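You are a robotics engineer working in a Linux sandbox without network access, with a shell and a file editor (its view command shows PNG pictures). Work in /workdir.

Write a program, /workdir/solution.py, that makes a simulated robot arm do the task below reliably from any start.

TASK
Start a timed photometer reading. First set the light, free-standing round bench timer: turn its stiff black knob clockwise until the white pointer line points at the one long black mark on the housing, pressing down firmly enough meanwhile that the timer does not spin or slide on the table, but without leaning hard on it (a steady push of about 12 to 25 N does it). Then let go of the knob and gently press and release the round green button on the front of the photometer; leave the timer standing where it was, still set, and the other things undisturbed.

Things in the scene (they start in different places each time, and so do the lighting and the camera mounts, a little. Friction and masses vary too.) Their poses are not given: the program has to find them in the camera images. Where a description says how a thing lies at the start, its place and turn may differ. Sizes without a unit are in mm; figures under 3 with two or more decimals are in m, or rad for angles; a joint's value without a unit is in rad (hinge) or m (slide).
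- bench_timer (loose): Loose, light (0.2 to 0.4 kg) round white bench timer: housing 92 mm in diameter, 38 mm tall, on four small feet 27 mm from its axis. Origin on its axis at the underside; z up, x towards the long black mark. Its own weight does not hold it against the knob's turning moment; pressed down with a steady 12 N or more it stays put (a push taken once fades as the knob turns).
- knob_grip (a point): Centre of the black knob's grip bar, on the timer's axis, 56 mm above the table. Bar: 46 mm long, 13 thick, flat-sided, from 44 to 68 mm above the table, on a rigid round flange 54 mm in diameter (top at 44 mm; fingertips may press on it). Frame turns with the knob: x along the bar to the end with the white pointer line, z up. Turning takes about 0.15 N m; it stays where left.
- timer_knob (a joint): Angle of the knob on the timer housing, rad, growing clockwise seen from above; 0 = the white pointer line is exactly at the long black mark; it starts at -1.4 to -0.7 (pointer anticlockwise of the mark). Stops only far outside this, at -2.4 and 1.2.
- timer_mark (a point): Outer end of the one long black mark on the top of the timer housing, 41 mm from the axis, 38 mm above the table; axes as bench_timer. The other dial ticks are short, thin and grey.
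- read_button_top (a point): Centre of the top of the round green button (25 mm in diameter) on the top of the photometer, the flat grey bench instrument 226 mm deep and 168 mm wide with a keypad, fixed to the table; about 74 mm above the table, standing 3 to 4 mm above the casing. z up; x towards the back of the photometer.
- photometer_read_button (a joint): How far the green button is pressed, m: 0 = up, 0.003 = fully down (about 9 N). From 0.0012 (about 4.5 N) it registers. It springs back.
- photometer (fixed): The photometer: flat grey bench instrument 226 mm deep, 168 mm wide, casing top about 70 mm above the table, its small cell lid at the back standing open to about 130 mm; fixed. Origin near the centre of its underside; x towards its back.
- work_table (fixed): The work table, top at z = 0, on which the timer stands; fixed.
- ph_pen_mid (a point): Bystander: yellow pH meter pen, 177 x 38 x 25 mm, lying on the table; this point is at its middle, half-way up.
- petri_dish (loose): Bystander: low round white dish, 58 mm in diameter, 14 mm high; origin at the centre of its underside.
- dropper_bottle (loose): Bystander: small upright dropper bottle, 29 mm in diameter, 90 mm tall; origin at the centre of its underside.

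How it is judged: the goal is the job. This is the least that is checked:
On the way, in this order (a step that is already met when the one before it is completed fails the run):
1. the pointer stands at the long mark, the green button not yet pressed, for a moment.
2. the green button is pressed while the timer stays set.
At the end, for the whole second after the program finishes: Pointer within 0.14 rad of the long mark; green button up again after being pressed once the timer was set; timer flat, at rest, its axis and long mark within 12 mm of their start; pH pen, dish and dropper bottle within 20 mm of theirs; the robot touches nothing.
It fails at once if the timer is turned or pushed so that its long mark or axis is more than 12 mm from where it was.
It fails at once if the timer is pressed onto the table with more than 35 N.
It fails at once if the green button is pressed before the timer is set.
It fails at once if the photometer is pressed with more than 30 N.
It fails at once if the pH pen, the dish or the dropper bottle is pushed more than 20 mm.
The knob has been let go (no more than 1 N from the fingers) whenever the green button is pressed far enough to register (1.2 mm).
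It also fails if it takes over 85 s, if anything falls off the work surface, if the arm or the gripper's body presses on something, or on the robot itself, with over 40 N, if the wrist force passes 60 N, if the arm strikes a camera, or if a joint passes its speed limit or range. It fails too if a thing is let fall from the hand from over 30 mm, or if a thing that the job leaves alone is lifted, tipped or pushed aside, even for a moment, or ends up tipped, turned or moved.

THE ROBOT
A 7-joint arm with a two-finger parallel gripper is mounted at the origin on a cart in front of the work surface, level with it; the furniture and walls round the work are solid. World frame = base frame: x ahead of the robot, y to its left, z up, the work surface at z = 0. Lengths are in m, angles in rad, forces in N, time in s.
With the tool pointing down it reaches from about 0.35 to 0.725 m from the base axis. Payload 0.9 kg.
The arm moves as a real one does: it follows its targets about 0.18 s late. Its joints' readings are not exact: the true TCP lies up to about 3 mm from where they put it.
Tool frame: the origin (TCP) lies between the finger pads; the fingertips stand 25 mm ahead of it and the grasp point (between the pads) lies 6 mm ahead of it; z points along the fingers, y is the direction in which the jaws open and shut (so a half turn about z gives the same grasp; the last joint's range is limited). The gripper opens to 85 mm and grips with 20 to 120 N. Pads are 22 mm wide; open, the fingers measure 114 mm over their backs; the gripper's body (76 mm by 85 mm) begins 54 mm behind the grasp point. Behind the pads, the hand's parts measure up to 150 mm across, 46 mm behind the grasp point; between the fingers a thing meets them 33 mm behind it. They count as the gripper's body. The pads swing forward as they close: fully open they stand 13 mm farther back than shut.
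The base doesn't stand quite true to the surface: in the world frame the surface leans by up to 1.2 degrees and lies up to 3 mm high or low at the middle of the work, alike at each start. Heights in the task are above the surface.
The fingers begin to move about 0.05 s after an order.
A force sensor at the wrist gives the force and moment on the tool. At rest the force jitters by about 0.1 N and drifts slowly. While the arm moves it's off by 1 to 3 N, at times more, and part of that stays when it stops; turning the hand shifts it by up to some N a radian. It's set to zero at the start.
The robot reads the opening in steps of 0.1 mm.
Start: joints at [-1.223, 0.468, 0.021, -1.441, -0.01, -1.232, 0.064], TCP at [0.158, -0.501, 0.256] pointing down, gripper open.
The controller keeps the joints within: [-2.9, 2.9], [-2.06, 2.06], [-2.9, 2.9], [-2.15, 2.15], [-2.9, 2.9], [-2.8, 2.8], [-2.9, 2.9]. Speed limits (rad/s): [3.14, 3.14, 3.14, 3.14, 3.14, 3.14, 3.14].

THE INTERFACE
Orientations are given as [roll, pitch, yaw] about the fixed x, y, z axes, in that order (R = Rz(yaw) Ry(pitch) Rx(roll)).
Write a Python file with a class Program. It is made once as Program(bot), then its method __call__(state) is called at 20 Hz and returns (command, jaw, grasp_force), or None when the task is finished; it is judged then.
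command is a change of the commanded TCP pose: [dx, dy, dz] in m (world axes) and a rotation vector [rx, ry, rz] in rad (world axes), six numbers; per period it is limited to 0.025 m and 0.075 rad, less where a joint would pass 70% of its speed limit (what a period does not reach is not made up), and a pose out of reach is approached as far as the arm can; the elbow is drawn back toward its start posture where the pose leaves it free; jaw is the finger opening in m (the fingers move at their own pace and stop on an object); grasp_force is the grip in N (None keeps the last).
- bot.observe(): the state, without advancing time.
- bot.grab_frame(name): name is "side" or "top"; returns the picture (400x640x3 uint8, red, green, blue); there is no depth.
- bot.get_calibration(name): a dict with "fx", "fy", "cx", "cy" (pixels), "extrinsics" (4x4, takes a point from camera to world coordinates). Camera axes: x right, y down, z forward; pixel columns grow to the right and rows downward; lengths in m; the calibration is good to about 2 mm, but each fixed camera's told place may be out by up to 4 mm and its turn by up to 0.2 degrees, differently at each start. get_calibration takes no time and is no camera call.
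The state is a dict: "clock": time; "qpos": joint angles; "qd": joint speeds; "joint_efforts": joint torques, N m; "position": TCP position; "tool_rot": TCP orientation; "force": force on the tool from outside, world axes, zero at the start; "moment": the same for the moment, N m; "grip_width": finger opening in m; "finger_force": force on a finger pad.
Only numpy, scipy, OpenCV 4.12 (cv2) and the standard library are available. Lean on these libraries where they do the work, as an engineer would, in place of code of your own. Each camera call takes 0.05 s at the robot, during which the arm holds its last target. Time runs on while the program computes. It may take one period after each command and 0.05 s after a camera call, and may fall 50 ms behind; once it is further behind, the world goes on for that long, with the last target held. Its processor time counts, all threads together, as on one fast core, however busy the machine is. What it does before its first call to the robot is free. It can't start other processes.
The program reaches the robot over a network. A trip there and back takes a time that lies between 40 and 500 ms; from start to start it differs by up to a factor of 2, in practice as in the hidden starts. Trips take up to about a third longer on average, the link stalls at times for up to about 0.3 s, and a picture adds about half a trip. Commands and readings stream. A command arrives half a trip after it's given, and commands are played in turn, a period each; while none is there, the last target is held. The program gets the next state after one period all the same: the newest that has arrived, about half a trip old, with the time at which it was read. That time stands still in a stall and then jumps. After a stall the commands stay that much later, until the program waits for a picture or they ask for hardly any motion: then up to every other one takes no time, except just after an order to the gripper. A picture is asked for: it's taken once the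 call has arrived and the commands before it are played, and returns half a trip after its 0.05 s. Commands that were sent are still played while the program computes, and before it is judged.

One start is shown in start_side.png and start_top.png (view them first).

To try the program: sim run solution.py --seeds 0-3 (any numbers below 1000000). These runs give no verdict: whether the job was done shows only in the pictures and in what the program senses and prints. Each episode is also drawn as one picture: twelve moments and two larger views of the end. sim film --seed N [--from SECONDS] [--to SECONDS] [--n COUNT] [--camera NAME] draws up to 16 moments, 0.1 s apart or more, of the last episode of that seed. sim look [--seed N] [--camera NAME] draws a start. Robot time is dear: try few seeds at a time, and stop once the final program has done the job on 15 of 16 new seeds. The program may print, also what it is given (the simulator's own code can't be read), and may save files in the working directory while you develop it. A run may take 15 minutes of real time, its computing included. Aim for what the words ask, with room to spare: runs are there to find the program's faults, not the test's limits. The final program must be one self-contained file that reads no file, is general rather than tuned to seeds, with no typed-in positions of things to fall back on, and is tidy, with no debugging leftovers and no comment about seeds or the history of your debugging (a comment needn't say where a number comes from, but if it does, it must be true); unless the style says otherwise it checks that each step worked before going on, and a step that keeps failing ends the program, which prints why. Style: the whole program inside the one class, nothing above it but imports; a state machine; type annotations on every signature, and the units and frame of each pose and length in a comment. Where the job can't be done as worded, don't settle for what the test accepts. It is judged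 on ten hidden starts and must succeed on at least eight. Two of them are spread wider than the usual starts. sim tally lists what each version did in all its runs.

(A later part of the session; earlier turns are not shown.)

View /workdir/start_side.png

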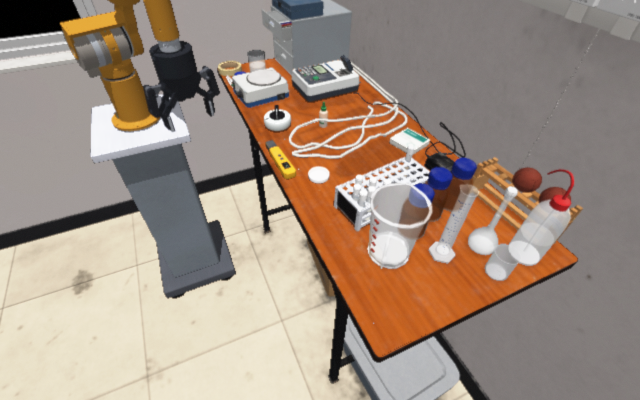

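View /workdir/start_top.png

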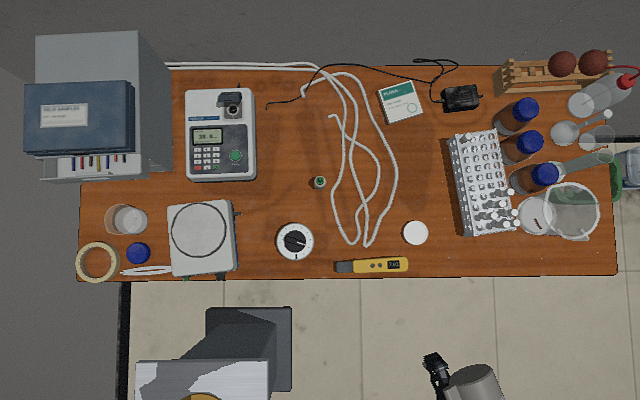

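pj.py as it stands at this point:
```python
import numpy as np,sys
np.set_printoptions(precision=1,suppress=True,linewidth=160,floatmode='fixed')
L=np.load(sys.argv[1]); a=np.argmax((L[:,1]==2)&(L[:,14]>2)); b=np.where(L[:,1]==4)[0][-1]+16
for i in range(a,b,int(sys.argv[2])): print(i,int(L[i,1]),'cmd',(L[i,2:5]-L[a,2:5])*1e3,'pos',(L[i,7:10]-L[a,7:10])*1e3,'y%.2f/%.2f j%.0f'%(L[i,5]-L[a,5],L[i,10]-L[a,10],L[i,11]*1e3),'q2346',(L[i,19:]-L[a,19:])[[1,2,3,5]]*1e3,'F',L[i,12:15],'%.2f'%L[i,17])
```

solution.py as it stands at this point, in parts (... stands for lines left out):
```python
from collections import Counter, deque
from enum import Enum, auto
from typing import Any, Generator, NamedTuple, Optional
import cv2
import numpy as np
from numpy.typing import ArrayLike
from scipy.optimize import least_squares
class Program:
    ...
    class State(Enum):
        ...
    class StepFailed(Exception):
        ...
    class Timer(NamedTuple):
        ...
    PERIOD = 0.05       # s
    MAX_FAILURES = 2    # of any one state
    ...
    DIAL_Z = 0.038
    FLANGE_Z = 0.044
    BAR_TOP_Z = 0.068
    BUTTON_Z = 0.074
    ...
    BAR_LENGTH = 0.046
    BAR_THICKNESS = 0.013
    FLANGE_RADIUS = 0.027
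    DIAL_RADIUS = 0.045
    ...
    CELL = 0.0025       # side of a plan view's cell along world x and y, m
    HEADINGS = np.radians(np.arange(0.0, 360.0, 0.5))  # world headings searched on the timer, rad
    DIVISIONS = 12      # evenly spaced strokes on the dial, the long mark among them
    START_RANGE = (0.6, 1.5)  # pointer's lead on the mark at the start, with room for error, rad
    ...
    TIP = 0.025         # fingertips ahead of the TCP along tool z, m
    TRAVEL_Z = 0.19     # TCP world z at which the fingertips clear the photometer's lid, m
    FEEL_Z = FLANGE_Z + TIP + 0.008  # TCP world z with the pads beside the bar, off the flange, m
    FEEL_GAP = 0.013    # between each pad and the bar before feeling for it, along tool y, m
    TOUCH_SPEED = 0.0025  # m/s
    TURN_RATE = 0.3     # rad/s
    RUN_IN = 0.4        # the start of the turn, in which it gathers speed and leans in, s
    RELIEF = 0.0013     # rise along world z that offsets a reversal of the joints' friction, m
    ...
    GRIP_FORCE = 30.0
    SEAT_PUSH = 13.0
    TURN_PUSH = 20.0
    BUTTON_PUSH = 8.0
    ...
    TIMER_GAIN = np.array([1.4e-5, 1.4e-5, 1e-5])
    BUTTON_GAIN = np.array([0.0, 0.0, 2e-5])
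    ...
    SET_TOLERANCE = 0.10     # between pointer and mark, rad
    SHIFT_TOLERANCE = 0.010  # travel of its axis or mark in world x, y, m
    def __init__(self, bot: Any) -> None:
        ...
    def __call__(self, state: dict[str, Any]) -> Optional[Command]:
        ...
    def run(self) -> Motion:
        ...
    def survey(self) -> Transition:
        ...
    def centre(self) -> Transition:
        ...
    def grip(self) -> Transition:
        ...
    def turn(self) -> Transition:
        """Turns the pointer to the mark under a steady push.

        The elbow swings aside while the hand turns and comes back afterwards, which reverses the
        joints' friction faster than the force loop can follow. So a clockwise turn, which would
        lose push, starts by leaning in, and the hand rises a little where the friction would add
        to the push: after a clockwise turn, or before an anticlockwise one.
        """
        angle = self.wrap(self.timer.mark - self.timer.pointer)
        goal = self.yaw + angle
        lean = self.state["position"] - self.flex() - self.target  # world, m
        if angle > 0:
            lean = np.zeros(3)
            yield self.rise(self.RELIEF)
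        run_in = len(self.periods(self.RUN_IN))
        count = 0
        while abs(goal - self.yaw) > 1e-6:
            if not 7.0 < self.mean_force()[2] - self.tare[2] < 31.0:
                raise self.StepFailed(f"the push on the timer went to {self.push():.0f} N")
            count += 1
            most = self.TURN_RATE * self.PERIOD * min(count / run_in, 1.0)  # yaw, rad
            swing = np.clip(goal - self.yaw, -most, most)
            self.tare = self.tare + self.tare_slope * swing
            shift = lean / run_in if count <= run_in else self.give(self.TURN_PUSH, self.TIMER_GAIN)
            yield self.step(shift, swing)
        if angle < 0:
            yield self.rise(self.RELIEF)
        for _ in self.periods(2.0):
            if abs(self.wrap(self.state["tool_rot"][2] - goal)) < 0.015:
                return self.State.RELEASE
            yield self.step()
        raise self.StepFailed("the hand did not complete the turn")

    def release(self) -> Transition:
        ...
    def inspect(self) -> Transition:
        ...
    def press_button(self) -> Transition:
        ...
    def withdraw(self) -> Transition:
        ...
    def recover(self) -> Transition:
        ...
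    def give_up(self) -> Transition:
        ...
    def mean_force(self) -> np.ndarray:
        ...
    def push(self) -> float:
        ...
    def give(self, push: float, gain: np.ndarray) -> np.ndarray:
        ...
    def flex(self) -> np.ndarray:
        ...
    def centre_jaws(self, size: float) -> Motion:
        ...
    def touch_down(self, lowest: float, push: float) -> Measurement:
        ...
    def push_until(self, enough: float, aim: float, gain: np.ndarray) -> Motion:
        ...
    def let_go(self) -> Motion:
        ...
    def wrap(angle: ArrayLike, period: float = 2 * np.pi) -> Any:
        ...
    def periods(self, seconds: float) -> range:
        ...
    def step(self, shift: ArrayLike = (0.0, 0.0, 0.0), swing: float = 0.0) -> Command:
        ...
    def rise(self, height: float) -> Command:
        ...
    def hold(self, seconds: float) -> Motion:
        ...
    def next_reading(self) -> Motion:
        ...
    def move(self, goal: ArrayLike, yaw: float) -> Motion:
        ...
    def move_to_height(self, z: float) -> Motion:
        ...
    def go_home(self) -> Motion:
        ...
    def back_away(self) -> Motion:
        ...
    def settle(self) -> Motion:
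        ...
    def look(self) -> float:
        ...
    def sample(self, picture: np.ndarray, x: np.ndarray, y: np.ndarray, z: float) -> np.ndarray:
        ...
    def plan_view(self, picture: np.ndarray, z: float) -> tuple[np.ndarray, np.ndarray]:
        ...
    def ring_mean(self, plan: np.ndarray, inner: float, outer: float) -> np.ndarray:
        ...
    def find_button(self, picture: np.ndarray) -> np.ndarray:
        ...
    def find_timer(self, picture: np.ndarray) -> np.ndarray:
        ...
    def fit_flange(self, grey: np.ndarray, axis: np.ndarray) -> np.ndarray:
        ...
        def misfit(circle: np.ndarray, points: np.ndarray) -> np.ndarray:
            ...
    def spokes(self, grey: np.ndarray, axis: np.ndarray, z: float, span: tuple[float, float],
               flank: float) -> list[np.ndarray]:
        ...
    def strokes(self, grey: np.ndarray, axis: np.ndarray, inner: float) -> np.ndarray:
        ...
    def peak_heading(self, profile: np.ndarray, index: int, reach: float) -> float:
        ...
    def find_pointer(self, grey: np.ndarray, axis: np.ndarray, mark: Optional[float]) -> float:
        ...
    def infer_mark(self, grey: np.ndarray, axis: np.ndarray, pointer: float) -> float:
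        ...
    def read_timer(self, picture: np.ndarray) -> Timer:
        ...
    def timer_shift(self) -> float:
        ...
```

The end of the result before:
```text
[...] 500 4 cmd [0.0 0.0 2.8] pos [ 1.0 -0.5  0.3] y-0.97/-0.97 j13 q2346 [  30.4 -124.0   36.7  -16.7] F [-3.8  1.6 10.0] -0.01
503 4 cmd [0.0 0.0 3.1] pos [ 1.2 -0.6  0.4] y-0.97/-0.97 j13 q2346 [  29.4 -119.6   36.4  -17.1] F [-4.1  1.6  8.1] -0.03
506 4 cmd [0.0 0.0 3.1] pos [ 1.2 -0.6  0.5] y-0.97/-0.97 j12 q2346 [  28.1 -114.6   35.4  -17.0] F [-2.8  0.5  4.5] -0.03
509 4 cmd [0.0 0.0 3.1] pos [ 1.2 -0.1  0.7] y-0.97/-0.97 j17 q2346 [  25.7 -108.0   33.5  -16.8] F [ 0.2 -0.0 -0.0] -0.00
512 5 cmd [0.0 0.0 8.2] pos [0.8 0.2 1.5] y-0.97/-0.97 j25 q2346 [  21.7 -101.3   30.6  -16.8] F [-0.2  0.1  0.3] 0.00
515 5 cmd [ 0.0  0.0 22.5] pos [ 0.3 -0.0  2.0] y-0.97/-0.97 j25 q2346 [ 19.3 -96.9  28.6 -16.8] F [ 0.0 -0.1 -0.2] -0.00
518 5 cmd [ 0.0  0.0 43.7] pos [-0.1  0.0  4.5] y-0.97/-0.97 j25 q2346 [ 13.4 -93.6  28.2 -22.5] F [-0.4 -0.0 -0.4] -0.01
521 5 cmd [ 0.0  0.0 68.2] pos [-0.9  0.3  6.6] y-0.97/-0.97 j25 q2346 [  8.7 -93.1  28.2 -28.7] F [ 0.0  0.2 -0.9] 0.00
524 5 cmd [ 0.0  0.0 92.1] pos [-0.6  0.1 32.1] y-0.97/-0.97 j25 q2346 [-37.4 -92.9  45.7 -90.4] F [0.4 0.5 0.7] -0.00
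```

```bash
cd /workdir; sim run solution.py --seeds 5000-5015 | grep -v -e printed | sed 's/(forces smoothed.*limit)//'
```

```text
seed 5000: ran (44.39 s)
  peaks : {'wrist_N': 23.67, 'joint_speed': 0.33}
    Timer set: pointer +0.038 rad from the mark, timer moved 0.5 mm.
    Button pressed 2.5 mm with 7.3 N.
seed 5001: ran (44.28 s)
  peaks : {'wrist_N': 23.99, 'joint_speed': 0.38}
    Timer set: pointer +0.003 rad from the mark, timer moved 0.2 mm.
    Button pressed 2.5 mm with 7.1 N.
seed 5002: ran (43.74 s)
  peaks : {'wrist_N': 23.85, 'joint_speed': 0.34}
    Timer set: pointer +0.046 rad from the mark, timer moved 0.6 mm.
    Button pressed 2.4 mm with 7.3 N.
seed 5003: ran (43.11 s)
  peaks : {'wrist_N': 23.46, 'joint_speed': 0.33}
    Timer set: pointer +0.041 rad from the mark, timer moved 1.2 mm.
    Button pressed 2.3 mm with 7.2 N.
seed 5004: ran (41.73 s)
  peaks : {'wrist_N': 23.38, 'joint_speed': 0.47}
    Timer set: pointer -0.015 rad from the mark, timer moved 0.2 mm.
    Button pressed 2.3 mm with 7.2 N.
seed 5005: ran (44.49 s)
  peaks : {'wrist_N': 28.88, 'joint_speed': 0.35}
    Timer set: pointer +0.012 rad from the mark, timer moved 0.3 mm.
    Button pressed 2.4 mm with 7.2 N.
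seed 5006: ran (45.92 s)
  peaks : {'wrist_N': 30.18, 'joint_speed': 0.35}
    Timer set: pointer +0.028 rad from the mark, timer moved 0.6 mm.
    Button pressed 2.3 mm with 7.4 N.
seed 5007: ran (45.52 s)
  peaks : {'wrist_N': 23.5, 'joint_speed': 0.33}
    Timer set: pointer +0.013 rad from the mark, timer moved 0.5 mm.
    Button pressed 2.4 mm with 7.3 N.
seed 5008: ran (45.83 s)
  peaks : {'wrist_N': 24.15, 'joint_speed': 0.41}
    Timer set: pointer +0.010 rad from the mark, timer moved 0.4 mm.
    Button pressed 2.4 mm with 7.1 N.
seed 5009: ran (42.74 s)
  peaks : {'wrist_N': 24.42, 'joint_speed': 0.34}
    Timer set: pointer +0.015 rad from the mark, timer moved 0.2 mm.
    Button pressed 2.5 mm with 7.3 N.
seed 5010: ran (43.78 s)
  peaks : {'wrist_N': 24.49, 'joint_speed': 0.36}
    Timer set: pointer +0.023 rad from the mark, timer moved 0.6 mm.
    Button pressed 2.4 mm with 7.3 N.
seed 5011: ran (42.12 s)
  peaks : {'wrist_N': 23.42, 'joint_speed': 0.33}
    Timer set: pointer +0.005 rad from the mark, timer moved 0.3 mm.
    Button pressed 2.2 mm with 7.2 N.
seed 5012: ran (45.1 s)
  peaks : {'wrist_N': 30.75, 'joint_speed': 0.35}
    Timer set: pointer +0.033 rad from the mark, timer moved 0.6 mm.
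    Button pressed 2.4 mm with 7.1 N.
seed 5013: ran (43.77 s)
  peaks : {'wrist_N': 23.98, 'joint_speed': 0.47}
    Timer set: pointer -0.007 rad from the mark, timer moved 0.1 mm.
    Button pressed 2.4 mm with 7.2 N.
seed 5014: ran (42.64 s)
  peaks : {'wrist_N': 24.99, 'joint_speed': 0.34}
    Timer set: pointer +0.097 rad from the mark, timer moved 1.2 mm.
    Button pressed 2.4 mm with 7.2 N.
seed 5015: ran (44.18 s)
  peaks : {'wrist_N': 24.29, 'joint_speed': 0.34}
    Timer set: pointer +0.006 rad from the mark, timer moved 0.7 mm.
    Button pressed 2.4 mm with 7.3 N.
seed 5000 drawn, picture: /workdir/pics/film_77_5000.png
seed 5001 drawn, picture: /workdir/pics/film_77_5001.png
seed 5002 drawn, picture: /workdir/pics/film_77_5002.png
seed 5003 drawn, picture: /workdir/pics/film_77_5003.png
seed 5004 drawn, picture: /workdir/pics/film_77_5004.png
seed 5005 drawn, picture: /workdir/pics/film_77_5005.png
seed 5006 drawn, picture: /workdir/pics/film_77_5006.png
seed 5007 drawn, picture: /workdir/pics/film_77_5007.png
seed 5008 drawn, picture: /workdir/pics/film_77_5008.png
seed 5009 drawn, picture: /workdir/pics/film_77_5009.png
seed 5010 drawn, picture: /workdir/pics/film_77_5010.png
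seed 5011 drawn, picture: /workdir/pics/film_77_5011.png
seed 5012 drawn, picture: /workdir/pics/film_77_5012.png
seed 5013 drawn, picture: /workdir/pics/film_77_5013.png
seed 5014 drawn, picture: /workdir/pics/film_77_5014.png
seed 5015 drawn, picture: /workdir/pics/film_77_5015.png
16 run
```

```bash
cd /workdir; sim run dev.py --seeds 5006,5012,5014 | grep -v -e drawn -e printed | tee o.txt; for f in $(grep -o 'data/log_[0-9]*.npy' o.txt | head -2); do python3 pj.py $f 3 | sed -n 8,34p; echo; done
```

View /workdir/pics/film_77_5014.png

```text
seed 5006: ran (45.92 s)
  peaks (forces smoothed over 0.04 s; joint_speed as a share of its limit): {'wrist_N': 30.18, 'joint_speed': 0.35}
    Timer set: pointer +0.028 rad from the mark, timer moved 0.6 mm.
    Button pressed 2.3 mm with 7.4 N.
    data/log_56050.npy axis [ 0.561 -0.275] turn 1.09 off [ 3.7 -1.1 -0.2] slide [0.6 0.2] swivel -0.009 ptr-yaw 0.003
    Fz feel 4.3 grip 25.5 turning 14.2..29.1 turn/rel max 29.1 button 7.4 q7 0.94
seed 5012: ran (45.1 s)
  peaks (forces smoothed over 0.04 s; joint_speed as a share of its limit): {'wrist_N': 30.75, 'joint_speed': 0.35}
    Timer set: pointer +0.033 rad from the mark, timer moved 0.6 mm.
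    Button pressed 2.4 mm with 7.1 N.
    data/log_57146.npy axis [ 0.571 -0.282] turn 1.12 off [ 1.9 -1.3 -0. ] slide [0.5 0.3] swivel -0.009 ptr-yaw 0.001
    Fz feel 1.5 grip 24.5 turning 14.6..29.1 turn/rel max 29.1 button 7.3 q7 0.88
seed 5014: ran (42.64 s)
  peaks (forces smoothed over 0.04 s; joint_speed as a share of its limit): {'wrist_N': 24.99, 'joint_speed': 0.34}
    Timer set: pointer +0.097 rad from the mark, timer moved 1.2 mm.
    Button pressed 2.4 mm with 7.2 N.
    data/log_52410.npy axis [ 0.524 -0.224] turn 0.87 off [ 2.2  4.  -1.4] slide [ 0.3 -0.4] swivel -0.017 ptr-yaw 0.060
    Fz feel 2.2 grip 19.8 turning 16.4..23.4 turn/rel max 24.3 button 7.2 q7 1.78
3 run
366 2 cmd [-0.4  0.2 -1.5] pos [ 0.2 -0.2 -0.2] y0.00/-0.00 j18 q2346 [ 0.9 -4.4  0.9  1.3] F [-2.7  1.7  9.6] 0.01
369 2 cmd [-0.5  0.3 -1.8] pos [ 0.3 -0.3 -0.2] y0.00/-0.00 j18 q2346 [ 1.0 -5.0  0.9  1.9] F [-3.1  1.7 10.7] -0.01
372 2 cmd [-0.6  0.4 -2.0] pos [ 0.3 -0.4 -0.2] y0.00/-0.00 j18 q2346 [ 1.0 -5.6  0.9  2.5] F [-3.4  2.0 11.6] -0.02
375 2 cmd [-0.8  0.5 -2.3] pos [ 0.4 -0.4 -0.2] y0.00/-0.00 j18 q2346 [ 1.0 -6.2  0.9  2.9] F [-3.9  2.4 12.4] -0.00
378 2 cmd [-0.9  0.5 -2.4] pos [ 0.4 -0.5 -0.2] y0.00/-0.00 j18 q2346 [ 1.0 -6.7  0.9  3.2] F [-4.5  2.7 13.1] -0.01
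381 2 cmd [-0.9  0.5 -2.4] pos [ 0.4 -0.5 -0.2] y0.00/-0.00 j18 q2346 [ 1.1 -7.3  0.9  3.5] F [-4.9  3.0 13.3] -0.02
384 2 cmd [-0.9  0.5 -2.4] pos [ 0.6 -1.1 -0.1] y0.00/-0.00 j15 q2346 [ 1.1 -8.4  1.0  5.0] F [-4.9  3.6 16.2] -0.06
387 2 cmd [-0.9  0.5 -2.4] pos [ 0.6 -0.3 -0.1] y0.00/-0.00 j13 q2346 [ 1.0 -8.4  1.0  4.0] F [-9.3  6.0 24.9] -0.14
390 2 cmd [-0.9  0.5 -2.4] pos [ 0.6 -0.3 -0.1] y0.00/-0.00 j13 q2346 [ 1.0 -8.6  1.0  4.0] F [-9.1  6.9 25.3] -0.12
393 2 cmd [-0.9  0.5 -2.4] pos [ 0.6 -0.3 -0.1] y0.00/-0.00 j13 q2346 [ 1.0 -8.9  1.0  4.0] F [-8.9  6.1 24.6] -0.12
396 2 cmd [-0.9  0.5 -2.4] pos [ 0.6 -0.3 -0.1] y0.00/-0.00 j13 q2346 [ 1.0 -9.1  1.0  4.0] F [-8.6  5.8 24.2] -0.12
399 3 cmd [-1.5  1.1 -2.9] pos [ 0.6 -0.3 -0.1] y-0.01/-0.00 j13 q2346 [ 1.0 -9.2  1.0  4.0] F [-8.5  5.9 24.0] -0.12
402 3 cmd [-2.5  1.8 -3.6] pos [ 0.5 -0.3 -0.1] y-0.03/-0.00 j13 q2346 [ 1.0 -9.5  1.0  4.1] F [-8.1  5.6 23.5] -0.13
405 3 cmd [-3.4  2.6 -4.3] pos [ 0.5 -0.3 -0.1] y-0.07/-0.00 j13 q2346 [ 1.0 -9.7  1.0  4.1] F [-7.9  5.5 23.1] -0.13
408 3 cmd [-3.7  2.8 -4.2] pos [ 0.5 -0.2 -0.1] y-0.11/-0.01 j13 q2346 [  1.0 -11.6   0.8   4.6] F [-6.8  4.6 21.7] -0.06
411 3 cmd [-4.0  3.0 -4.0] pos [ 0.4  0.1 -0.3] y-0.16/-0.02 j13 q2346 [  0.9 -17.0  -0.6   7.8] F [-7.1  5.0 28.0] 0.17
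414 3 cmd [-4.3  3.2 -3.8] pos [ 0.2  0.2 -0.3] y-0.20/-0.06 j13 q2346 [  0.9 -26.0  -1.8  11.7] F [-6.3  4.2 27.7] 0.17
417 3 cmd [-4.5  3.3 -3.6] pos [ 0.1  0.3 -0.2] y-0.25/-0.10 j13 q2346 [  1.0 -35.3  -2.3  14.8] F [-4.5  2.8 21.3] 0.16
420 3 cmd [-4.7  3.4 -3.8] pos [-0.1  0.4 -0.2] y-0.29/-0.14 j13 q2346 [  1.4 -45.3  -2.5  17.5] F [-2.5  0.9 14.8] 0.17
423 3 cmd [-4.7  3.4 -3.9] pos [-0.2  0.4 -0.2] y-0.34/-0.19 j13 q2346 [  1.9 -54.4  -2.4  19.7] F [ 0.6 -0.6 14.5] 0.17
426 3 cmd [-4.6  3.3 -4.1] pos [-0.3  0.5 -0.2] y-0.38/-0.23 j13 q2346 [  2.6 -62.5  -2.0  21.3] F [ 3.0 -2.0 14.2] 0.18
429 3 cmd [-4.5  3.3 -4.2] pos [-0.3  0.5 -0.2] y-0.43/-0.27 j13 q2346 [  3.9 -70.6  -0.3  21.4] F [ 2.3 -1.4 15.0] 0.16
432 3 cmd [-4.4  3.2 -4.4] pos [-0.3  0.5 -0.2] y-0.47/-0.32 j13 q2346 [  5.3 -78.7   1.7  21.3] F [ 1.5 -0.7 16.1] 0.17
435 3 cmd [-4.4  3.2 -4.4] pos [-0.2  0.5 -0.2] y-0.52/-0.37 j13 q2346 [  6.7 -85.9   3.5  21.2] F [ 0.1  0.2 18.5] 0.18
438 3 cmd [-4.4  3.2 -4.5] pos [-0.2  0.4 -0.2] y-0.56/-0.41 j13 q2346 [  8.0 -92.3   5.3  20.7] F [-0.7  0.5 19.6] 0.18
441 3 cmd [-4.4  3.3 -4.4] pos [-0.2  0.4 -0.2] y-0.61/-0.45 j13 q2346 [  9.4 -98.6   7.4  19.8] F [-1.4  1.0 20.4] 0.17
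444 3 cmd [-4.5  3.3 -4.4] pos [-0.2  0.4 -0.2] y-0.65/-0.50 j13 q2346 [  10.7 -104.6    9.2   19.1] F [-1.3  1.3 20.6] 0.16

357 2 cmd [-0.3  0.2 -1.5] pos [ 0.2 -0.3 -0.2] y0.00/-0.00 j18 q2346 [ 0.9 -5.1  0.9  1.8] F [-2.3  1.7  9.4] -0.02
360 2 cmd [-0.4  0.3 -1.8] pos [ 0.3 -0.4 -0.2] y0.00/-0.00 j18 q2346 [ 1.0 -5.8  0.9  2.4] F [-2.6  1.8 10.5] -0.02
363 2 cmd [-0.5  0.4 -2.1] pos [ 0.4 -0.4 -0.2] y0.00/-0.00 j18 q2346 [ 1.0 -6.5  0.9  2.9] F [-3.0  2.2 11.6] -0.03
366 2 cmd [-0.7  0.5 -2.3] pos [ 0.4 -0.4 -0.2] y0.00/-0.00 j18 q2346 [ 1.0 -7.1  0.9  3.2] F [-3.6  2.4 12.5] -0.04
369 2 cmd [-0.8  0.6 -2.5] pos [ 0.4 -0.4 -0.2] y0.00/-0.00 j18 q2346 [ 1.1 -7.7  0.9  3.5] F [-4.1  2.7 12.8] -0.02
372 2 cmd [-0.9  0.6 -2.6] pos [ 0.4 -0.5 -0.2] y0.00/-0.00 j18 q2346 [ 1.1 -8.2  0.8  3.9] F [-4.5  3.0 13.2] -0.02
375 2 cmd [-0.9  0.6 -2.6] pos [ 0.6 -0.9 -0.2] y0.00/-0.00 j17 q2346 [ 1.1 -9.2  0.9  5.1] F [-3.6 -0.3 10.5] -0.05
378 2 cmd [-0.9  0.6 -2.6] pos [ 0.7 -0.8 -0.1] y0.00/-0.00 j14 q2346 [ 1.1 -9.8  0.9  5.4] F [-7.9  6.6 23.7] -0.04
381 2 cmd [-0.9  0.6 -2.6] pos [ 0.6 -0.5 -0.1] y0.00/-0.00 j13 q2346 [  1.0 -10.0   0.9   4.8] F [-8.6  6.0 24.3] -0.16
384 2 cmd [-0.9  0.6 -2.6] pos [ 0.6 -0.5 -0.1] y0.00/-0.00 j13 q2346 [  1.0 -10.3   0.9   4.9] F [-8.4  5.5 23.7] -0.15
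387 2 cmd [-0.9  0.6 -2.6] pos [ 0.6 -0.5 -0.1] y0.00/-0.00 j13 q2346 [  1.0 -10.6   0.9   4.9] F [-8.0  5.5 23.1] -0.13
390 2 cmd [-0.9  0.6 -2.6] pos [ 0.6 -0.5 -0.1] y0.00/-0.00 j13 q2346 [  1.0 -10.8   0.9   4.9] F [-7.7  5.2 22.8] -0.14
393 3 cmd [-1.8  1.3 -3.3] pos [ 0.6 -0.5 -0.1] y-0.01/-0.00 j13 q2346 [  1.0 -11.1   0.9   4.9] F [-7.4  5.2 22.3] -0.14
396 3 cmd [-2.8  2.0 -4.0] pos [ 0.5 -0.4 -0.1] y-0.04/-0.00 j13 q2346 [  1.1 -11.8   0.9   5.0] F [-6.8  4.6 20.9] -0.16
399 3 cmd [-3.4  2.4 -4.5] pos [ 0.5 -0.4 -0.1] y-0.08/-0.00 j13 q2346 [  1.1 -11.8   0.9   5.0] F [-6.8  4.6 20.9] -0.16
402 3 cmd [-3.6  2.6 -4.3] pos [ 0.4 -0.2 -0.3] y-0.13/-0.02 j13 q2346 [  0.9 -18.7  -0.7   8.6] F [-6.9  4.9 27.5] 0.15
405 3 cmd [-3.9  2.8 -4.1] pos [ 0.3 -0.1 -0.3] y-0.17/-0.04 j13 q2346 [  0.9 -22.7  -1.4  10.6] F [-7.0  4.7 29.0] 0.14
408 3 cmd [-4.1  2.9 -3.9] pos [ 0.2 -0.0 -0.3] y-0.22/-0.07 j13 q2346 [  1.0 -31.3  -1.9  13.5] F [-5.5  3.3 24.8] 0.16
411 3 cmd [-4.3  3.0 -3.9] pos [ 0.1  0.0 -0.2] y-0.26/-0.11 j13 q2346 [  1.1 -40.1  -2.1  16.1] F [-3.5  1.5 16.6] 0.15
414 3 cmd [-4.4  3.1 -4.0] pos [-0.1  0.1 -0.2] y-0.31/-0.16 j13 q2346 [  1.7 -49.8  -2.0  18.4] F [-1.0  0.3 15.3] 0.15
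417 3 cmd [-4.4  3.0 -4.2] pos [-0.2  0.2 -0.2] y-0.35/-0.20 j13 q2346 [  2.2 -58.5  -1.9  20.5] F [ 1.7 -1.2 15.2] 0.15
420 3 cmd [-4.3  3.0 -4.3] pos [-0.3  0.2 -0.2] y-0.40/-0.25 j13 q2346 [  3.2 -66.8  -0.7  21.2] F [ 2.1 -0.8 15.0] 0.14
423 3 cmd [-4.2  2.9 -4.5] pos [-0.3  0.2 -0.2] y-0.44/-0.29 j13 q2346 [  4.5 -74.2   1.1  21.2] F [ 1.6 -1.0 15.2] 0.16
426 3 cmd [-4.1  2.9 -4.6] pos [-0.2  0.1 -0.2] y-0.49/-0.34 j13 q2346 [  5.8 -81.9   3.0  21.1] F [ 0.8 -0.6 17.4] 0.15
429 3 cmd [-4.1  2.9 -4.6] pos [-0.2  0.1 -0.2] y-0.53/-0.38 j13 q2346 [  7.1 -88.8   4.8  21.0] F [-0.5  0.4 19.0] 0.14
432 3 cmd [-4.2  3.0 -4.6] pos [-0.2  0.1 -0.2] y-0.58/-0.43 j13 q2346 [  8.5 -95.3   6.7  20.3] F [-1.9  1.2 19.5] 0.14
435 3 cmd [-4.3  3.0 -4.6] pos [-0.2  0.1 -0.2] y-0.62/-0.47 j13 q2346 [   9.8 -101.4    8.6   19.6] F [-1.4  0.9 20.7] 0.14
```

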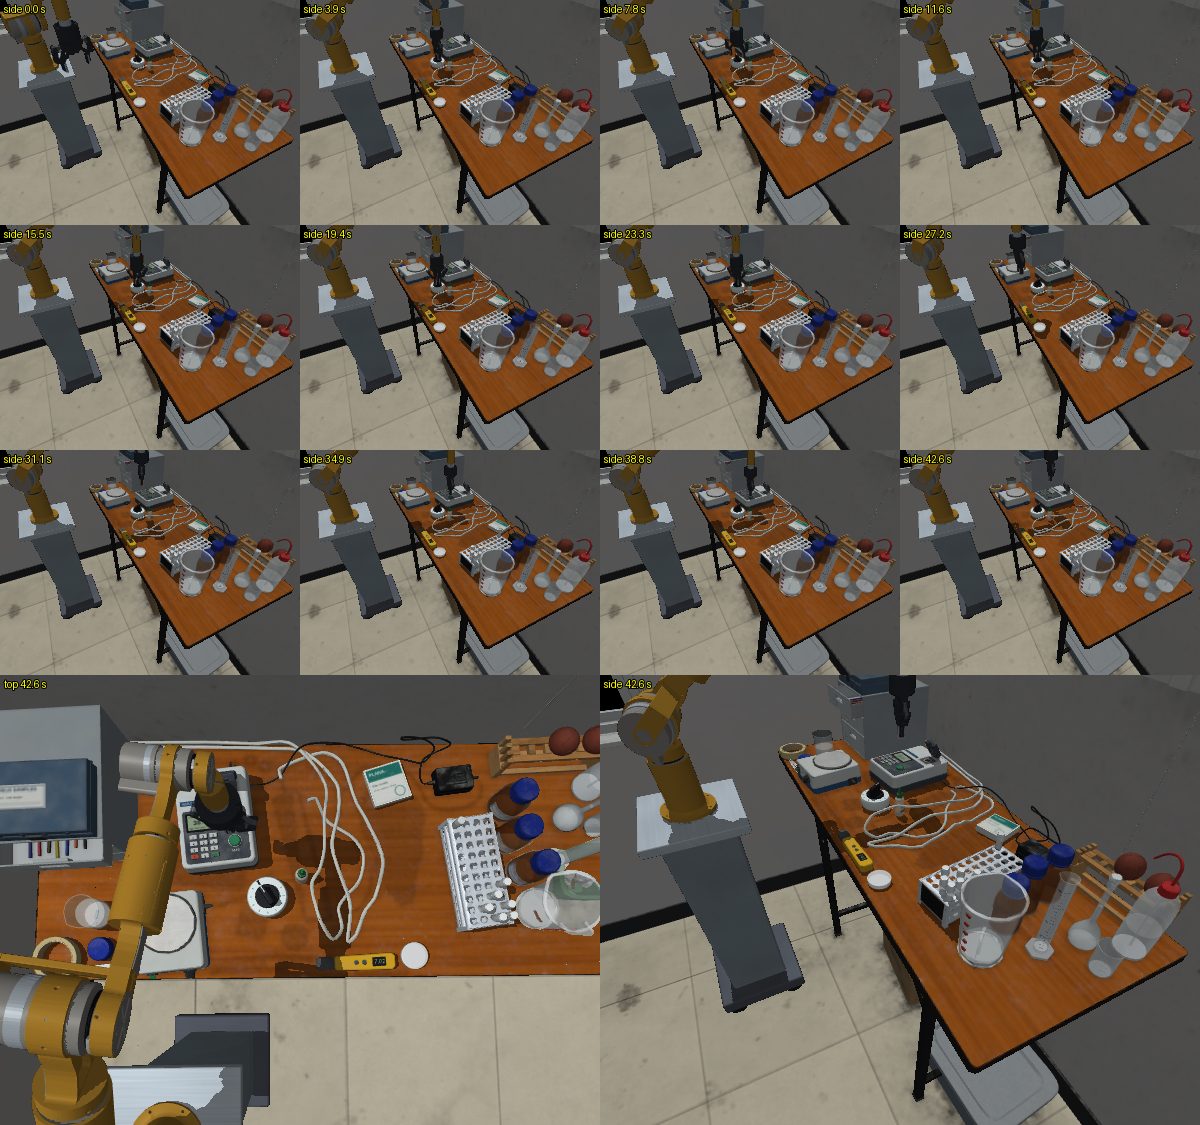

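```bash
cd /workdir; cp solution.py data/prev.py; python3 - <<'E'
s=open('solution.py').read()
def rep(a,b):
    global s
    assert s.count(a)==1,a
    s=s.replace(a,b)
rep('lean = self.state["position"] - self.flex() - self.target  # world, m','lean = self.LEAN_SHARE * (self.state["position"] - self.flex() - self.target)  # world, m')
rep("    RELIEF = ","    LEAN_SHARE = np.array([0.45, 0.45, 0.85])  # of the flex taken up meanwhile, along world x, y, z\n    RELIEF = ")
open('solution.py','w').write(s)
E
cat solution.py tail.txt > dev.py; sim run dev.py --seeds 5006,5012,3004 | grep -v -e drawn -e printed; python3 pj.py data/log_56050.npy 3 | sed -n 18,36p
```

```text
seed 5006: ran (45.92 s)
  peaks (forces smoothed over 0.04 s; joint_speed as a share of its limit): {'wrist_N': 27.86, 'joint_speed': 0.35}
    Timer set: pointer +0.028 rad from the mark, timer moved 0.6 mm.
    Button pressed 2.3 mm with 7.4 N.
    data/log_56050.npy axis [ 0.561 -0.275] turn 1.09 off [ 3.7 -1.1 -0.2] slide [0.6 0.2] swivel -0.011 ptr-yaw 0.001
    Fz feel 4.3 grip 25.5 turning 17.6..21.1 turn/rel max 25.1 button 7.4 q7 0.94
seed 5012: ran (45.1 s)
  peaks (forces smoothed over 0.04 s; joint_speed as a share of its limit): {'wrist_N': 26.44, 'joint_speed': 0.35}
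    Timer set: pointer +0.031 rad from the mark, timer moved 0.5 mm.
    Button pressed 2.4 mm with 7.2 N.
    data/log_57146.npy axis [ 0.571 -0.282] turn 1.12 off [ 1.9 -1.3 -0. ] slide [0.4 0.3] swivel -0.007 ptr-yaw 0.002
    Fz feel 1.5 grip 24.5 turning 16.9..21.9 turn/rel max 25.9 button 7.3 q7 0.88
seed 3004: ran (44.88 s)
  peaks (forces smoothed over 0.04 s; joint_speed as a share of its limit): {'wrist_N': 27.08, 'joint_speed': 0.34}
    Timer set: pointer +0.021 rad from the mark, timer moved 2.6 mm.
    Button pressed 2.2 mm with 7.1 N.
    data/log_50050.npy axis [ 0.501 -0.261] turn 1.20 off [-0.5 -2.  -0.7] slide [1.3 0.9] swivel -0.028 ptr-yaw -0.023
    Fz feel 2.4 grip 25.6 turning 18.7..22.1 turn/rel max 25.5 button 7.3 q7 1.21
3 run
396 2 cmd [-0.9  0.5 -2.4] pos [ 0.6 -0.3 -0.1] y0.00/-0.00 j13 q2346 [ 1.0 -9.1  1.0  4.0] F [-8.6  5.8 24.2] -0.12
399 3 cmd [-1.2  0.8 -2.8] pos [ 0.6 -0.3 -0.1] y-0.01/-0.00 j13 q2346 [ 1.0 -9.2  1.0  4.0] F [-8.5  5.9 24.0] -0.12
402 3 cmd [-1.6  1.1 -3.4] pos [ 0.5 -0.3 -0.1] y-0.03/-0.00 j13 q2346 [ 1.0 -9.5  1.0  4.1] F [-8.1  5.6 23.5] -0.13
405 3 cmd [-2.0  1.5 -4.0] pos [ 0.5 -0.3 -0.1] y-0.07/-0.00 j13 q2346 [ 1.0 -9.7  1.0  4.1] F [-8.0  5.5 23.2] -0.13
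408 3 cmd [-2.3  1.7 -3.9] pos [ 0.5 -0.2 -0.1] y-0.11/-0.00 j13 q2346 [  1.1 -11.3   1.0   4.2] F [-6.1  4.3 20.0] -0.06
411 3 cmd [-2.6  1.9 -4.0] pos [ 0.5 -0.1 -0.0] y-0.16/-0.02 j13 q2346 [  1.1 -16.1   0.8   6.0] F [-6.1  3.9 17.6] 0.17
414 3 cmd [-2.8  2.0 -4.0] pos [ 0.4  0.0 -0.1] y-0.20/-0.06 j13 q2346 [  1.6 -24.5   0.8   8.3] F [-5.6  3.7 19.7] 0.17
417 3 cmd [-3.1  2.1 -4.0] pos [ 0.2  0.1 -0.2] y-0.25/-0.10 j13 q2346 [  2.2 -33.6   0.9  10.4] F [-4.3  3.3 20.7] 0.16
420 3 cmd [-3.2  2.3 -4.0] pos [ 0.1  0.3 -0.2] y-0.29/-0.14 j13 q2346 [  3.0 -43.7   1.2  12.5] F [-3.2  2.6 20.1] 0.17
423 3 cmd [-3.3  2.4 -4.0] pos [-0.0  0.3 -0.2] y-0.34/-0.19 j13 q2346 [  4.2 -52.9   2.7  13.2] F [-2.3  1.9 19.7] 0.17
426 3 cmd [-3.4  2.4 -4.0] pos [-0.0  0.3 -0.2] y-0.38/-0.23 j13 q2346 [  5.3 -61.1   4.1  13.6] F [-1.1  1.1 19.6] 0.18
429 3 cmd [-3.4  2.5 -4.0] pos [-0.1  0.3 -0.2] y-0.43/-0.27 j13 q2346 [  6.6 -69.2   5.7  13.9] F [-1.6  1.5 19.7] 0.16
432 3 cmd [-3.5  2.5 -4.0] pos [-0.1  0.3 -0.2] y-0.47/-0.32 j13 q2346 [  7.9 -77.3   7.4  13.9] F [-1.2  1.4 19.0] 0.17
435 3 cmd [-3.5  2.6 -4.0] pos [-0.1  0.3 -0.2] y-0.52/-0.37 j13 q2346 [  9.1 -84.5   9.0  13.9] F [-1.1  1.3 19.3] 0.19
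438 3 cmd [-3.6  2.6 -4.0] pos [-0.1  0.3 -0.2] y-0.56/-0.41 j13 q2346 [ 10.1 -90.9  10.4  13.9] F [-1.3  1.1 19.4] 0.18
441 3 cmd [-3.6  2.7 -4.1] pos [-0.1  0.3 -0.2] y-0.61/-0.45 j13 q2346 [ 11.3 -97.3  11.7  13.9] F [-1.7  1.4 19.6] 0.17
444 3 cmd [-3.7  2.8 -4.1] pos [-0.1  0.3 -0.2] y-0.65/-0.50 j13 q2346 [  12.3 -103.4   13.0   13.9] F [-1.8  1.7 19.6] 0.16
447 3 cmd [-3.8  2.8 -4.1] pos [-0.1  0.3 -0.2] y-0.70/-0.54 j13 q2346 [  13.3 -109.1   14.3   13.9] F [-1.7  1.5 20.2] 0.18
450 3 cmd [-3.9  2.9 -4.0] pos [-0.1  0.3 -0.2] y-0.74/-0.59 j13 q2346 [  14.3 -114.8   15.4   13.8] F [-1.7  1.4 20.2] 0.17
```

```bash
cd /workdir; sim run solution.py --seeds 7000-7015 > final.txt; grep -v -e printed -e drawn final.txt | sed 's/(forces smoothed.*limit)//'; sim tally | tail -8; python3 - <<'E'
import cv2,numpy as np,re
F=re.findall(r'/workdir/pics/\S+png',open('final.txt').read())
I=[cv2.resize(cv2.imread(f)[770:1000,170:470],None,fx=1.6,fy=1.6,interpolation=cv2.INTER_CUBIC) for f in F]
cv2.imwrite('z.png',np.vstack([np.hstack(I[i*4:i*4+4]) for i in range(4)]))
E
awk 'length>101' solution.py
```

View /workdir/z.png

```text
seed 7000: ran (43.07 s)
  peaks : {'wrist_N': 25.86, 'joint_speed': 0.33}
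    Timer set: pointer +0.016 rad from the mark, timer moved 0.8 mm.
    Button pressed 2.4 mm with 7.2 N.
seed 7001: ran (46.62 s)
  peaks : {'wrist_N': 23.68, 'joint_speed': 0.49}
    Timer set: pointer -0.021 rad from the mark, timer moved 0.6 mm.
    Button pressed 2.5 mm with 7.3 N.
seed 7002: ran (43.13 s)
  peaks : {'wrist_N': 23.52, 'joint_speed': 0.38}
    Timer set: pointer -0.001 rad from the mark, timer moved 0.4 mm.
    Button pressed 2.4 mm with 7.1 N.
seed 7003: ran (43.53 s)
  peaks : {'wrist_N': 23.46, 'joint_speed': 0.44}
    Timer set: pointer -0.001 rad from the mark, timer moved 1.0 mm.
    Button pressed 2.3 mm with 7.0 N.
seed 7004: ran (44.76 s)
  peaks : {'wrist_N': 26.29, 'joint_speed': 0.35}
    Timer set: pointer +0.006 rad from the mark, timer moved 0.4 mm.
    Button pressed 2.5 mm with 7.1 N.
seed 7005: ran (44.57 s)
  peaks : {'wrist_N': 24.18, 'joint_speed': 0.34}
    Timer set: pointer +0.018 rad from the mark, timer moved 2.6 mm.
    Button pressed 2.3 mm with 7.0 N.
seed 7006: ran (44.93 s)
  peaks : {'wrist_N': 24.22, 'joint_speed': 0.33}
    Timer set: pointer +0.011 rad from the mark, timer moved 1.8 mm.
    Button pressed 2.3 mm with 7.3 N.
seed 7007: ran (45.21 s)
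  peaks : {'wrist_N': 23.92, 'joint_speed': 0.34}
    Timer set: pointer +0.038 rad from the mark, timer moved 3.6 mm.
    Button pressed 2.4 mm with 7.2 N.
seed 7008: ran (42.92 s)
  peaks : {'wrist_N': 24.25, 'joint_speed': 0.35}
    Timer set: pointer +0.023 rad from the mark, timer moved 3.6 mm.
    Button pressed 2.3 mm with 7.2 N.
seed 7009: ran (45.13 s)
  peaks : {'wrist_N': 23.34, 'joint_speed': 0.48}
    Timer set: pointer -0.005 rad from the mark, timer moved 0.8 mm.
    Button pressed 2.4 mm with 7.2 N.
seed 7010: ran (46.15 s)
  peaks : {'wrist_N': 23.74, 'joint_speed': 0.5}
    Timer set: pointer -0.017 rad from the mark, timer moved 1.5 mm.
    Button pressed 2.4 mm with 7.1 N.
seed 7011: ran (43.68 s)
  peaks : {'wrist_N': 23.98, 'joint_speed': 0.34}
    Timer set: pointer -0.026 rad from the mark, timer moved 1.3 mm.
    Button pressed 2.4 mm with 7.2 N.
seed 7012: ran (44.5 s)
  peaks : {'wrist_N': 23.81, 'joint_speed': 0.44}
    Timer set: pointer -0.003 rad from the mark, timer moved 0.1 mm.
    Button pressed 2.4 mm with 7.3 N.
seed 7013: ran (44.23 s)
  peaks : {'wrist_N': 23.18, 'joint_speed': 0.33}
    Timer set: pointer -0.044 rad from the mark, timer moved 0.9 mm.
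    Button pressed 2.4 mm with 7.2 N.
seed 7014: ran (45.05 s)
  peaks : {'wrist_N': 23.87, 'joint_speed': 0.34}
    Timer set: pointer +0.009 rad from the mark, timer moved 0.6 mm.
    Button pressed 2.4 mm with 7.3 N.
seed 7015: ran (42.0 s)
  peaks : {'wrist_N': 23.79, 'joint_speed': 0.43}
    Timer set: pointer +0.051 rad from the mark, timer moved 1.0 mm.
    Button pressed 2.4 mm with 7.1 N.
16 run
version 12, inj.py: 1 runs, on seeds 6; peak wrist force 28 N, highest fall 0 mm, largest shift of a thing to be left alone 0 mm
version 13, solution.py: 8 runs, on seeds 2000-2007; peak wrist force 27 N, highest fall 0 mm, largest shift of a thing to be left alone 1 mm
version 14, solution.py: 9 runs, on seeds 2006,3000-3007; peak wrist force 27 N, highest fall 0 mm, largest shift of a thing to be left alone 2 mm
version 15, dev.py: 1 runs, on seeds 3004; peak wrist force 27 N, highest fall 0 mm, largest shift of a thing to be left alone 2 mm
version 16, dev.py: 6 runs, on seeds 2,31,3004,5006,5012,5014; peak wrist force 31 N, highest fall 0 mm, largest shift of a thing to be left alone 2 mm
version 17, solution.py: 16 runs, on seeds 5000-5015; peak wrist force 31 N, highest fall 0 mm, largest shift of a thing to be left alone 1 mm
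version 18, dev.py: 3 runs, on seeds 3004,5006,5012; peak wrist force 28 N, highest fall 0 mm, largest shift of a thing to be left alone 2 mm
version 19, solution.py as it stands: 16 runs, on seeds 7000-7015; peak wrist force 26 N, highest fall 0 mm, largest shift of a thing to be left alone 2 mm
        """Shuts slowly until a pad meets the bar, `size` m across along tool y, and centres on it."""
```

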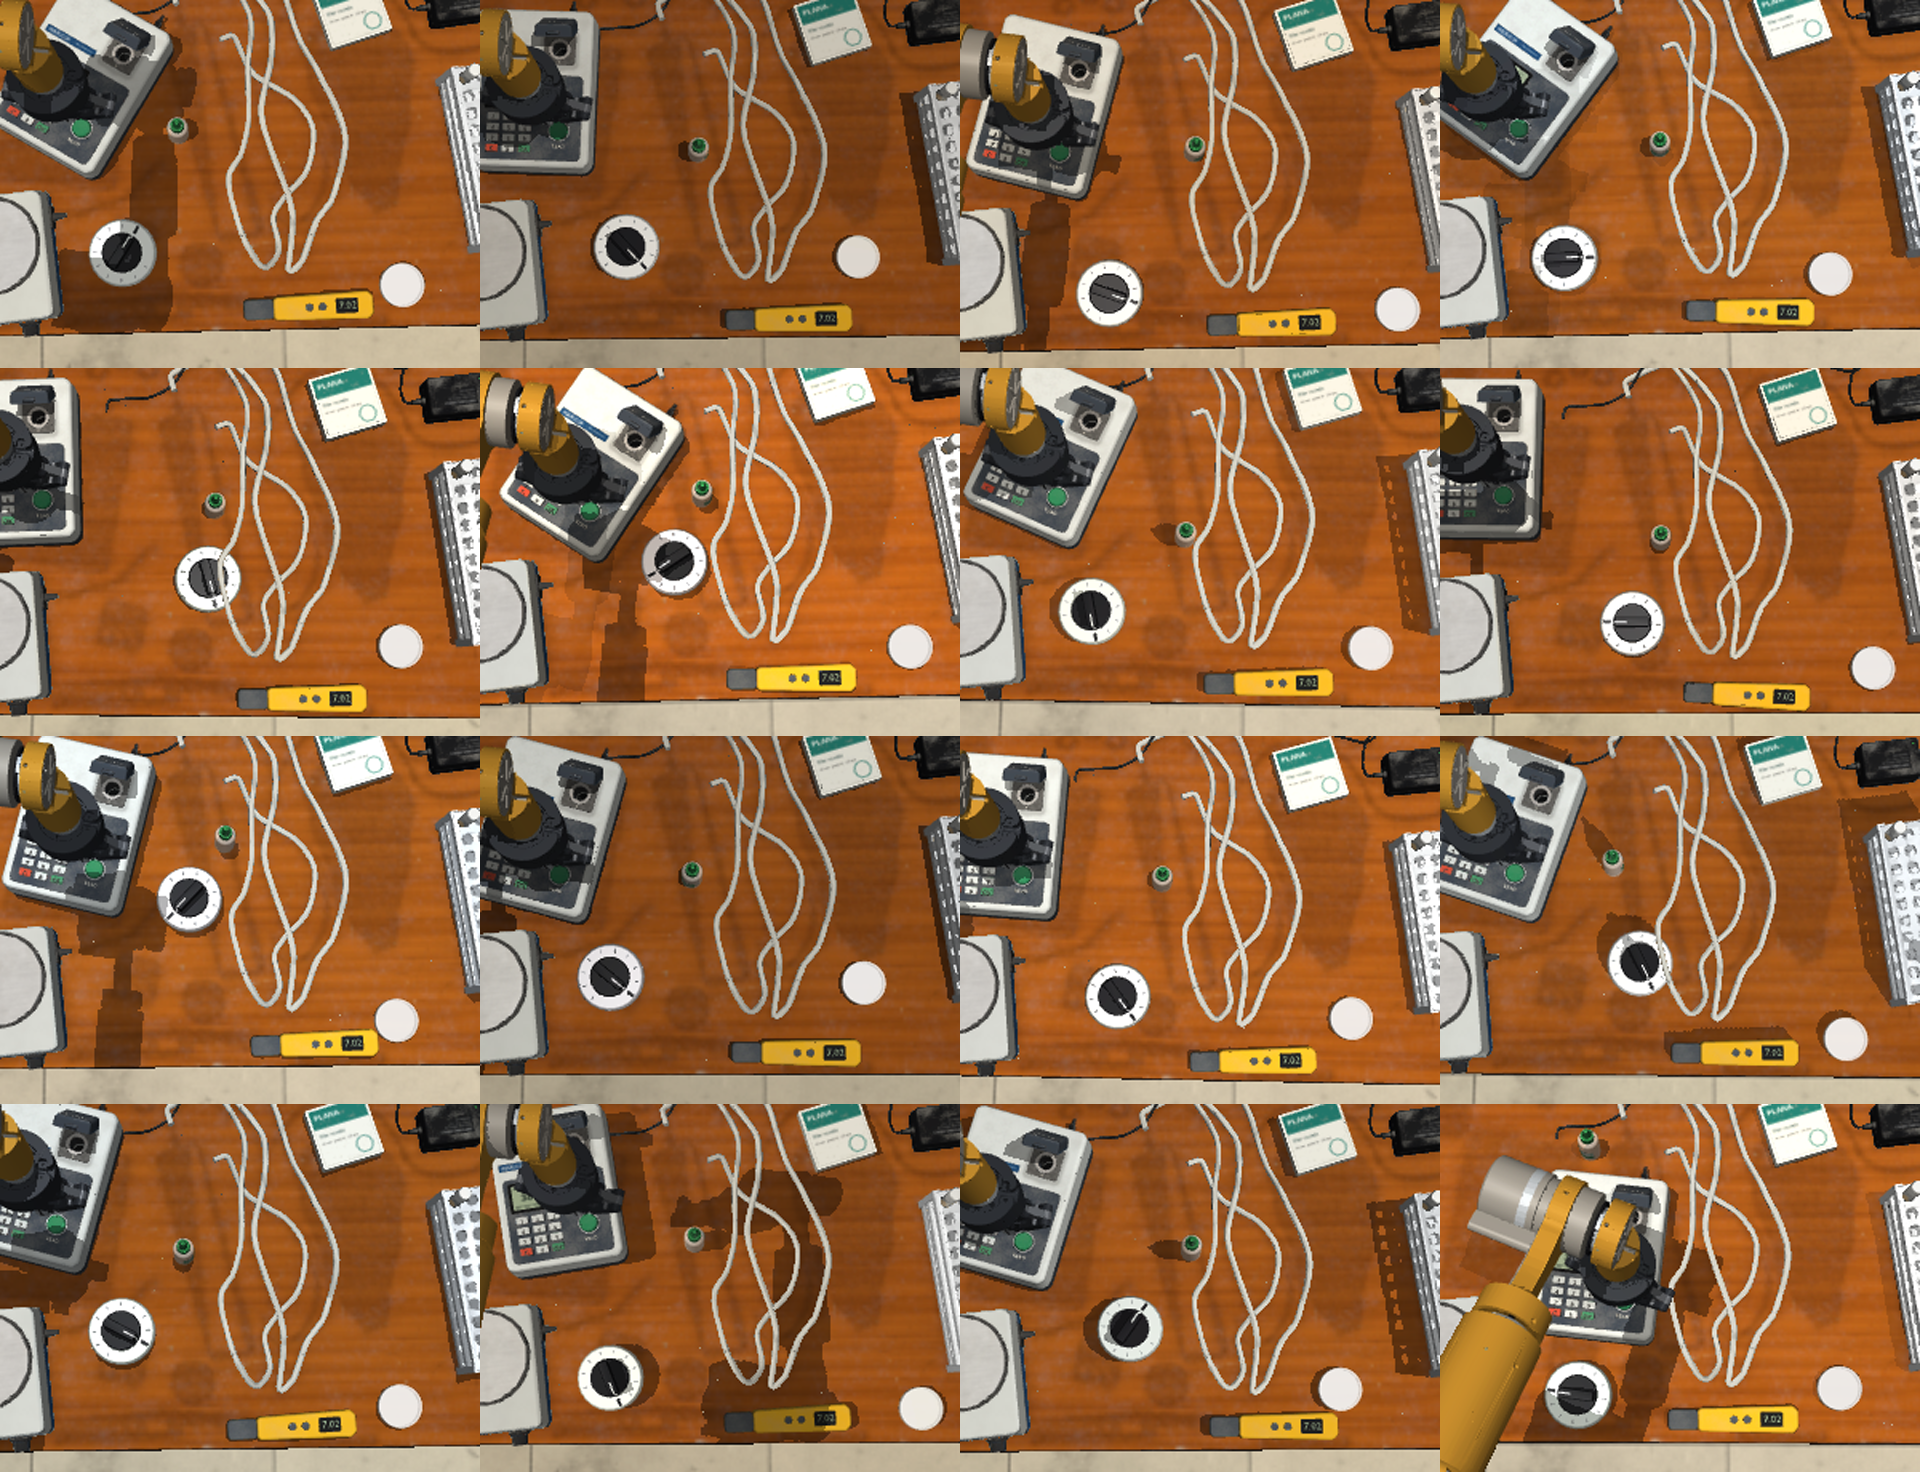

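```bash
cd /workdir; sim tally; python3 - <<'E'
import ast
t=ast.parse(open('solution.py').read()); print([type(n).__name__ for n in t.body])
print('unannotated',[f.name for f in ast.walk(t) if isinstance(f,ast.FunctionDef) and (f.returns is None or any(a.annotation is None and a.arg!='self' for a in f.args.args))])
E
grep -n -i -E 'seed|open\(|pickle|np\.(save|load)' solution.py; mkdir -p dev; mv dev.py inj.py exp.py grab.py vis.py t?.py tv?.py p?.py tail.txt o.txt final.txt z*.png data looks dev/; ls
```

```text
versions 1-7: 29 runs
version 8, dev.py: 4 runs, on seeds 2,31,59,102; peak wrist force 26 N, highest fall 0 mm, largest shift of a thing to be left alone 0 mm
version 9, dev.py: 4 runs, on seeds 2,17,31,47; peak wrist force 27 N, highest fall 0 mm, largest shift of a thing to be left alone 2 mm
version 10, inj.py: 1 runs, on seeds 5; peak wrist force 25 N, highest fall 0 mm, largest shift of a thing to be left alone 1 mm
version 11, inj.py: 1 runs, on seeds 5; peak wrist force 26 N, highest fall 0 mm, largest shift of a thing to be left alone 1 mm
version 12, inj.py: 1 runs, on seeds 6; peak wrist force 28 N, highest fall 0 mm, largest shift of a thing to be left alone 0 mm
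version 13, solution.py: 8 runs, on seeds 2000-2007; peak wrist force 27 N, highest fall 0 mm, largest shift of a thing to be left alone 1 mm
version 14, solution.py: 9 runs, on seeds 2006,3000-3007; peak wrist force 27 N, highest fall 0 mm, largest shift of a thing to be left alone 2 mm
version 15, dev.py: 1 runs, on seeds 3004; peak wrist force 27 N, highest fall 0 mm, largest shift of a thing to be left alone 2 mm
version 16, dev.py: 6 runs, on seeds 2,31,3004,5006,5012,5014; peak wrist force 31 N, highest fall 0 mm, largest shift of a thing to be left alone 2 mm
version 17, solution.py: 16 runs, on seeds 5000-5015; peak wrist force 31 N, highest fall 0 mm, largest shift of a thing to be left alone 1 mm
version 18, dev.py: 3 runs, on seeds 3004,5006,5012; peak wrist force 28 N, highest fall 0 mm, largest shift of a thing to be left alone 2 mm
version 19, solution.py as it stands: 16 runs, on seeds 7000-7015; peak wrist force 26 N, highest fall 0 mm, largest shift of a thing to be left alone 2 mm
['ImportFrom', 'ImportFrom', 'ImportFrom', 'Import', 'Import', 'ImportFrom', 'ImportFrom', 'ClassDef']
unannotated []
dev
pics
solution.py
start_side.png
start_top.png
```

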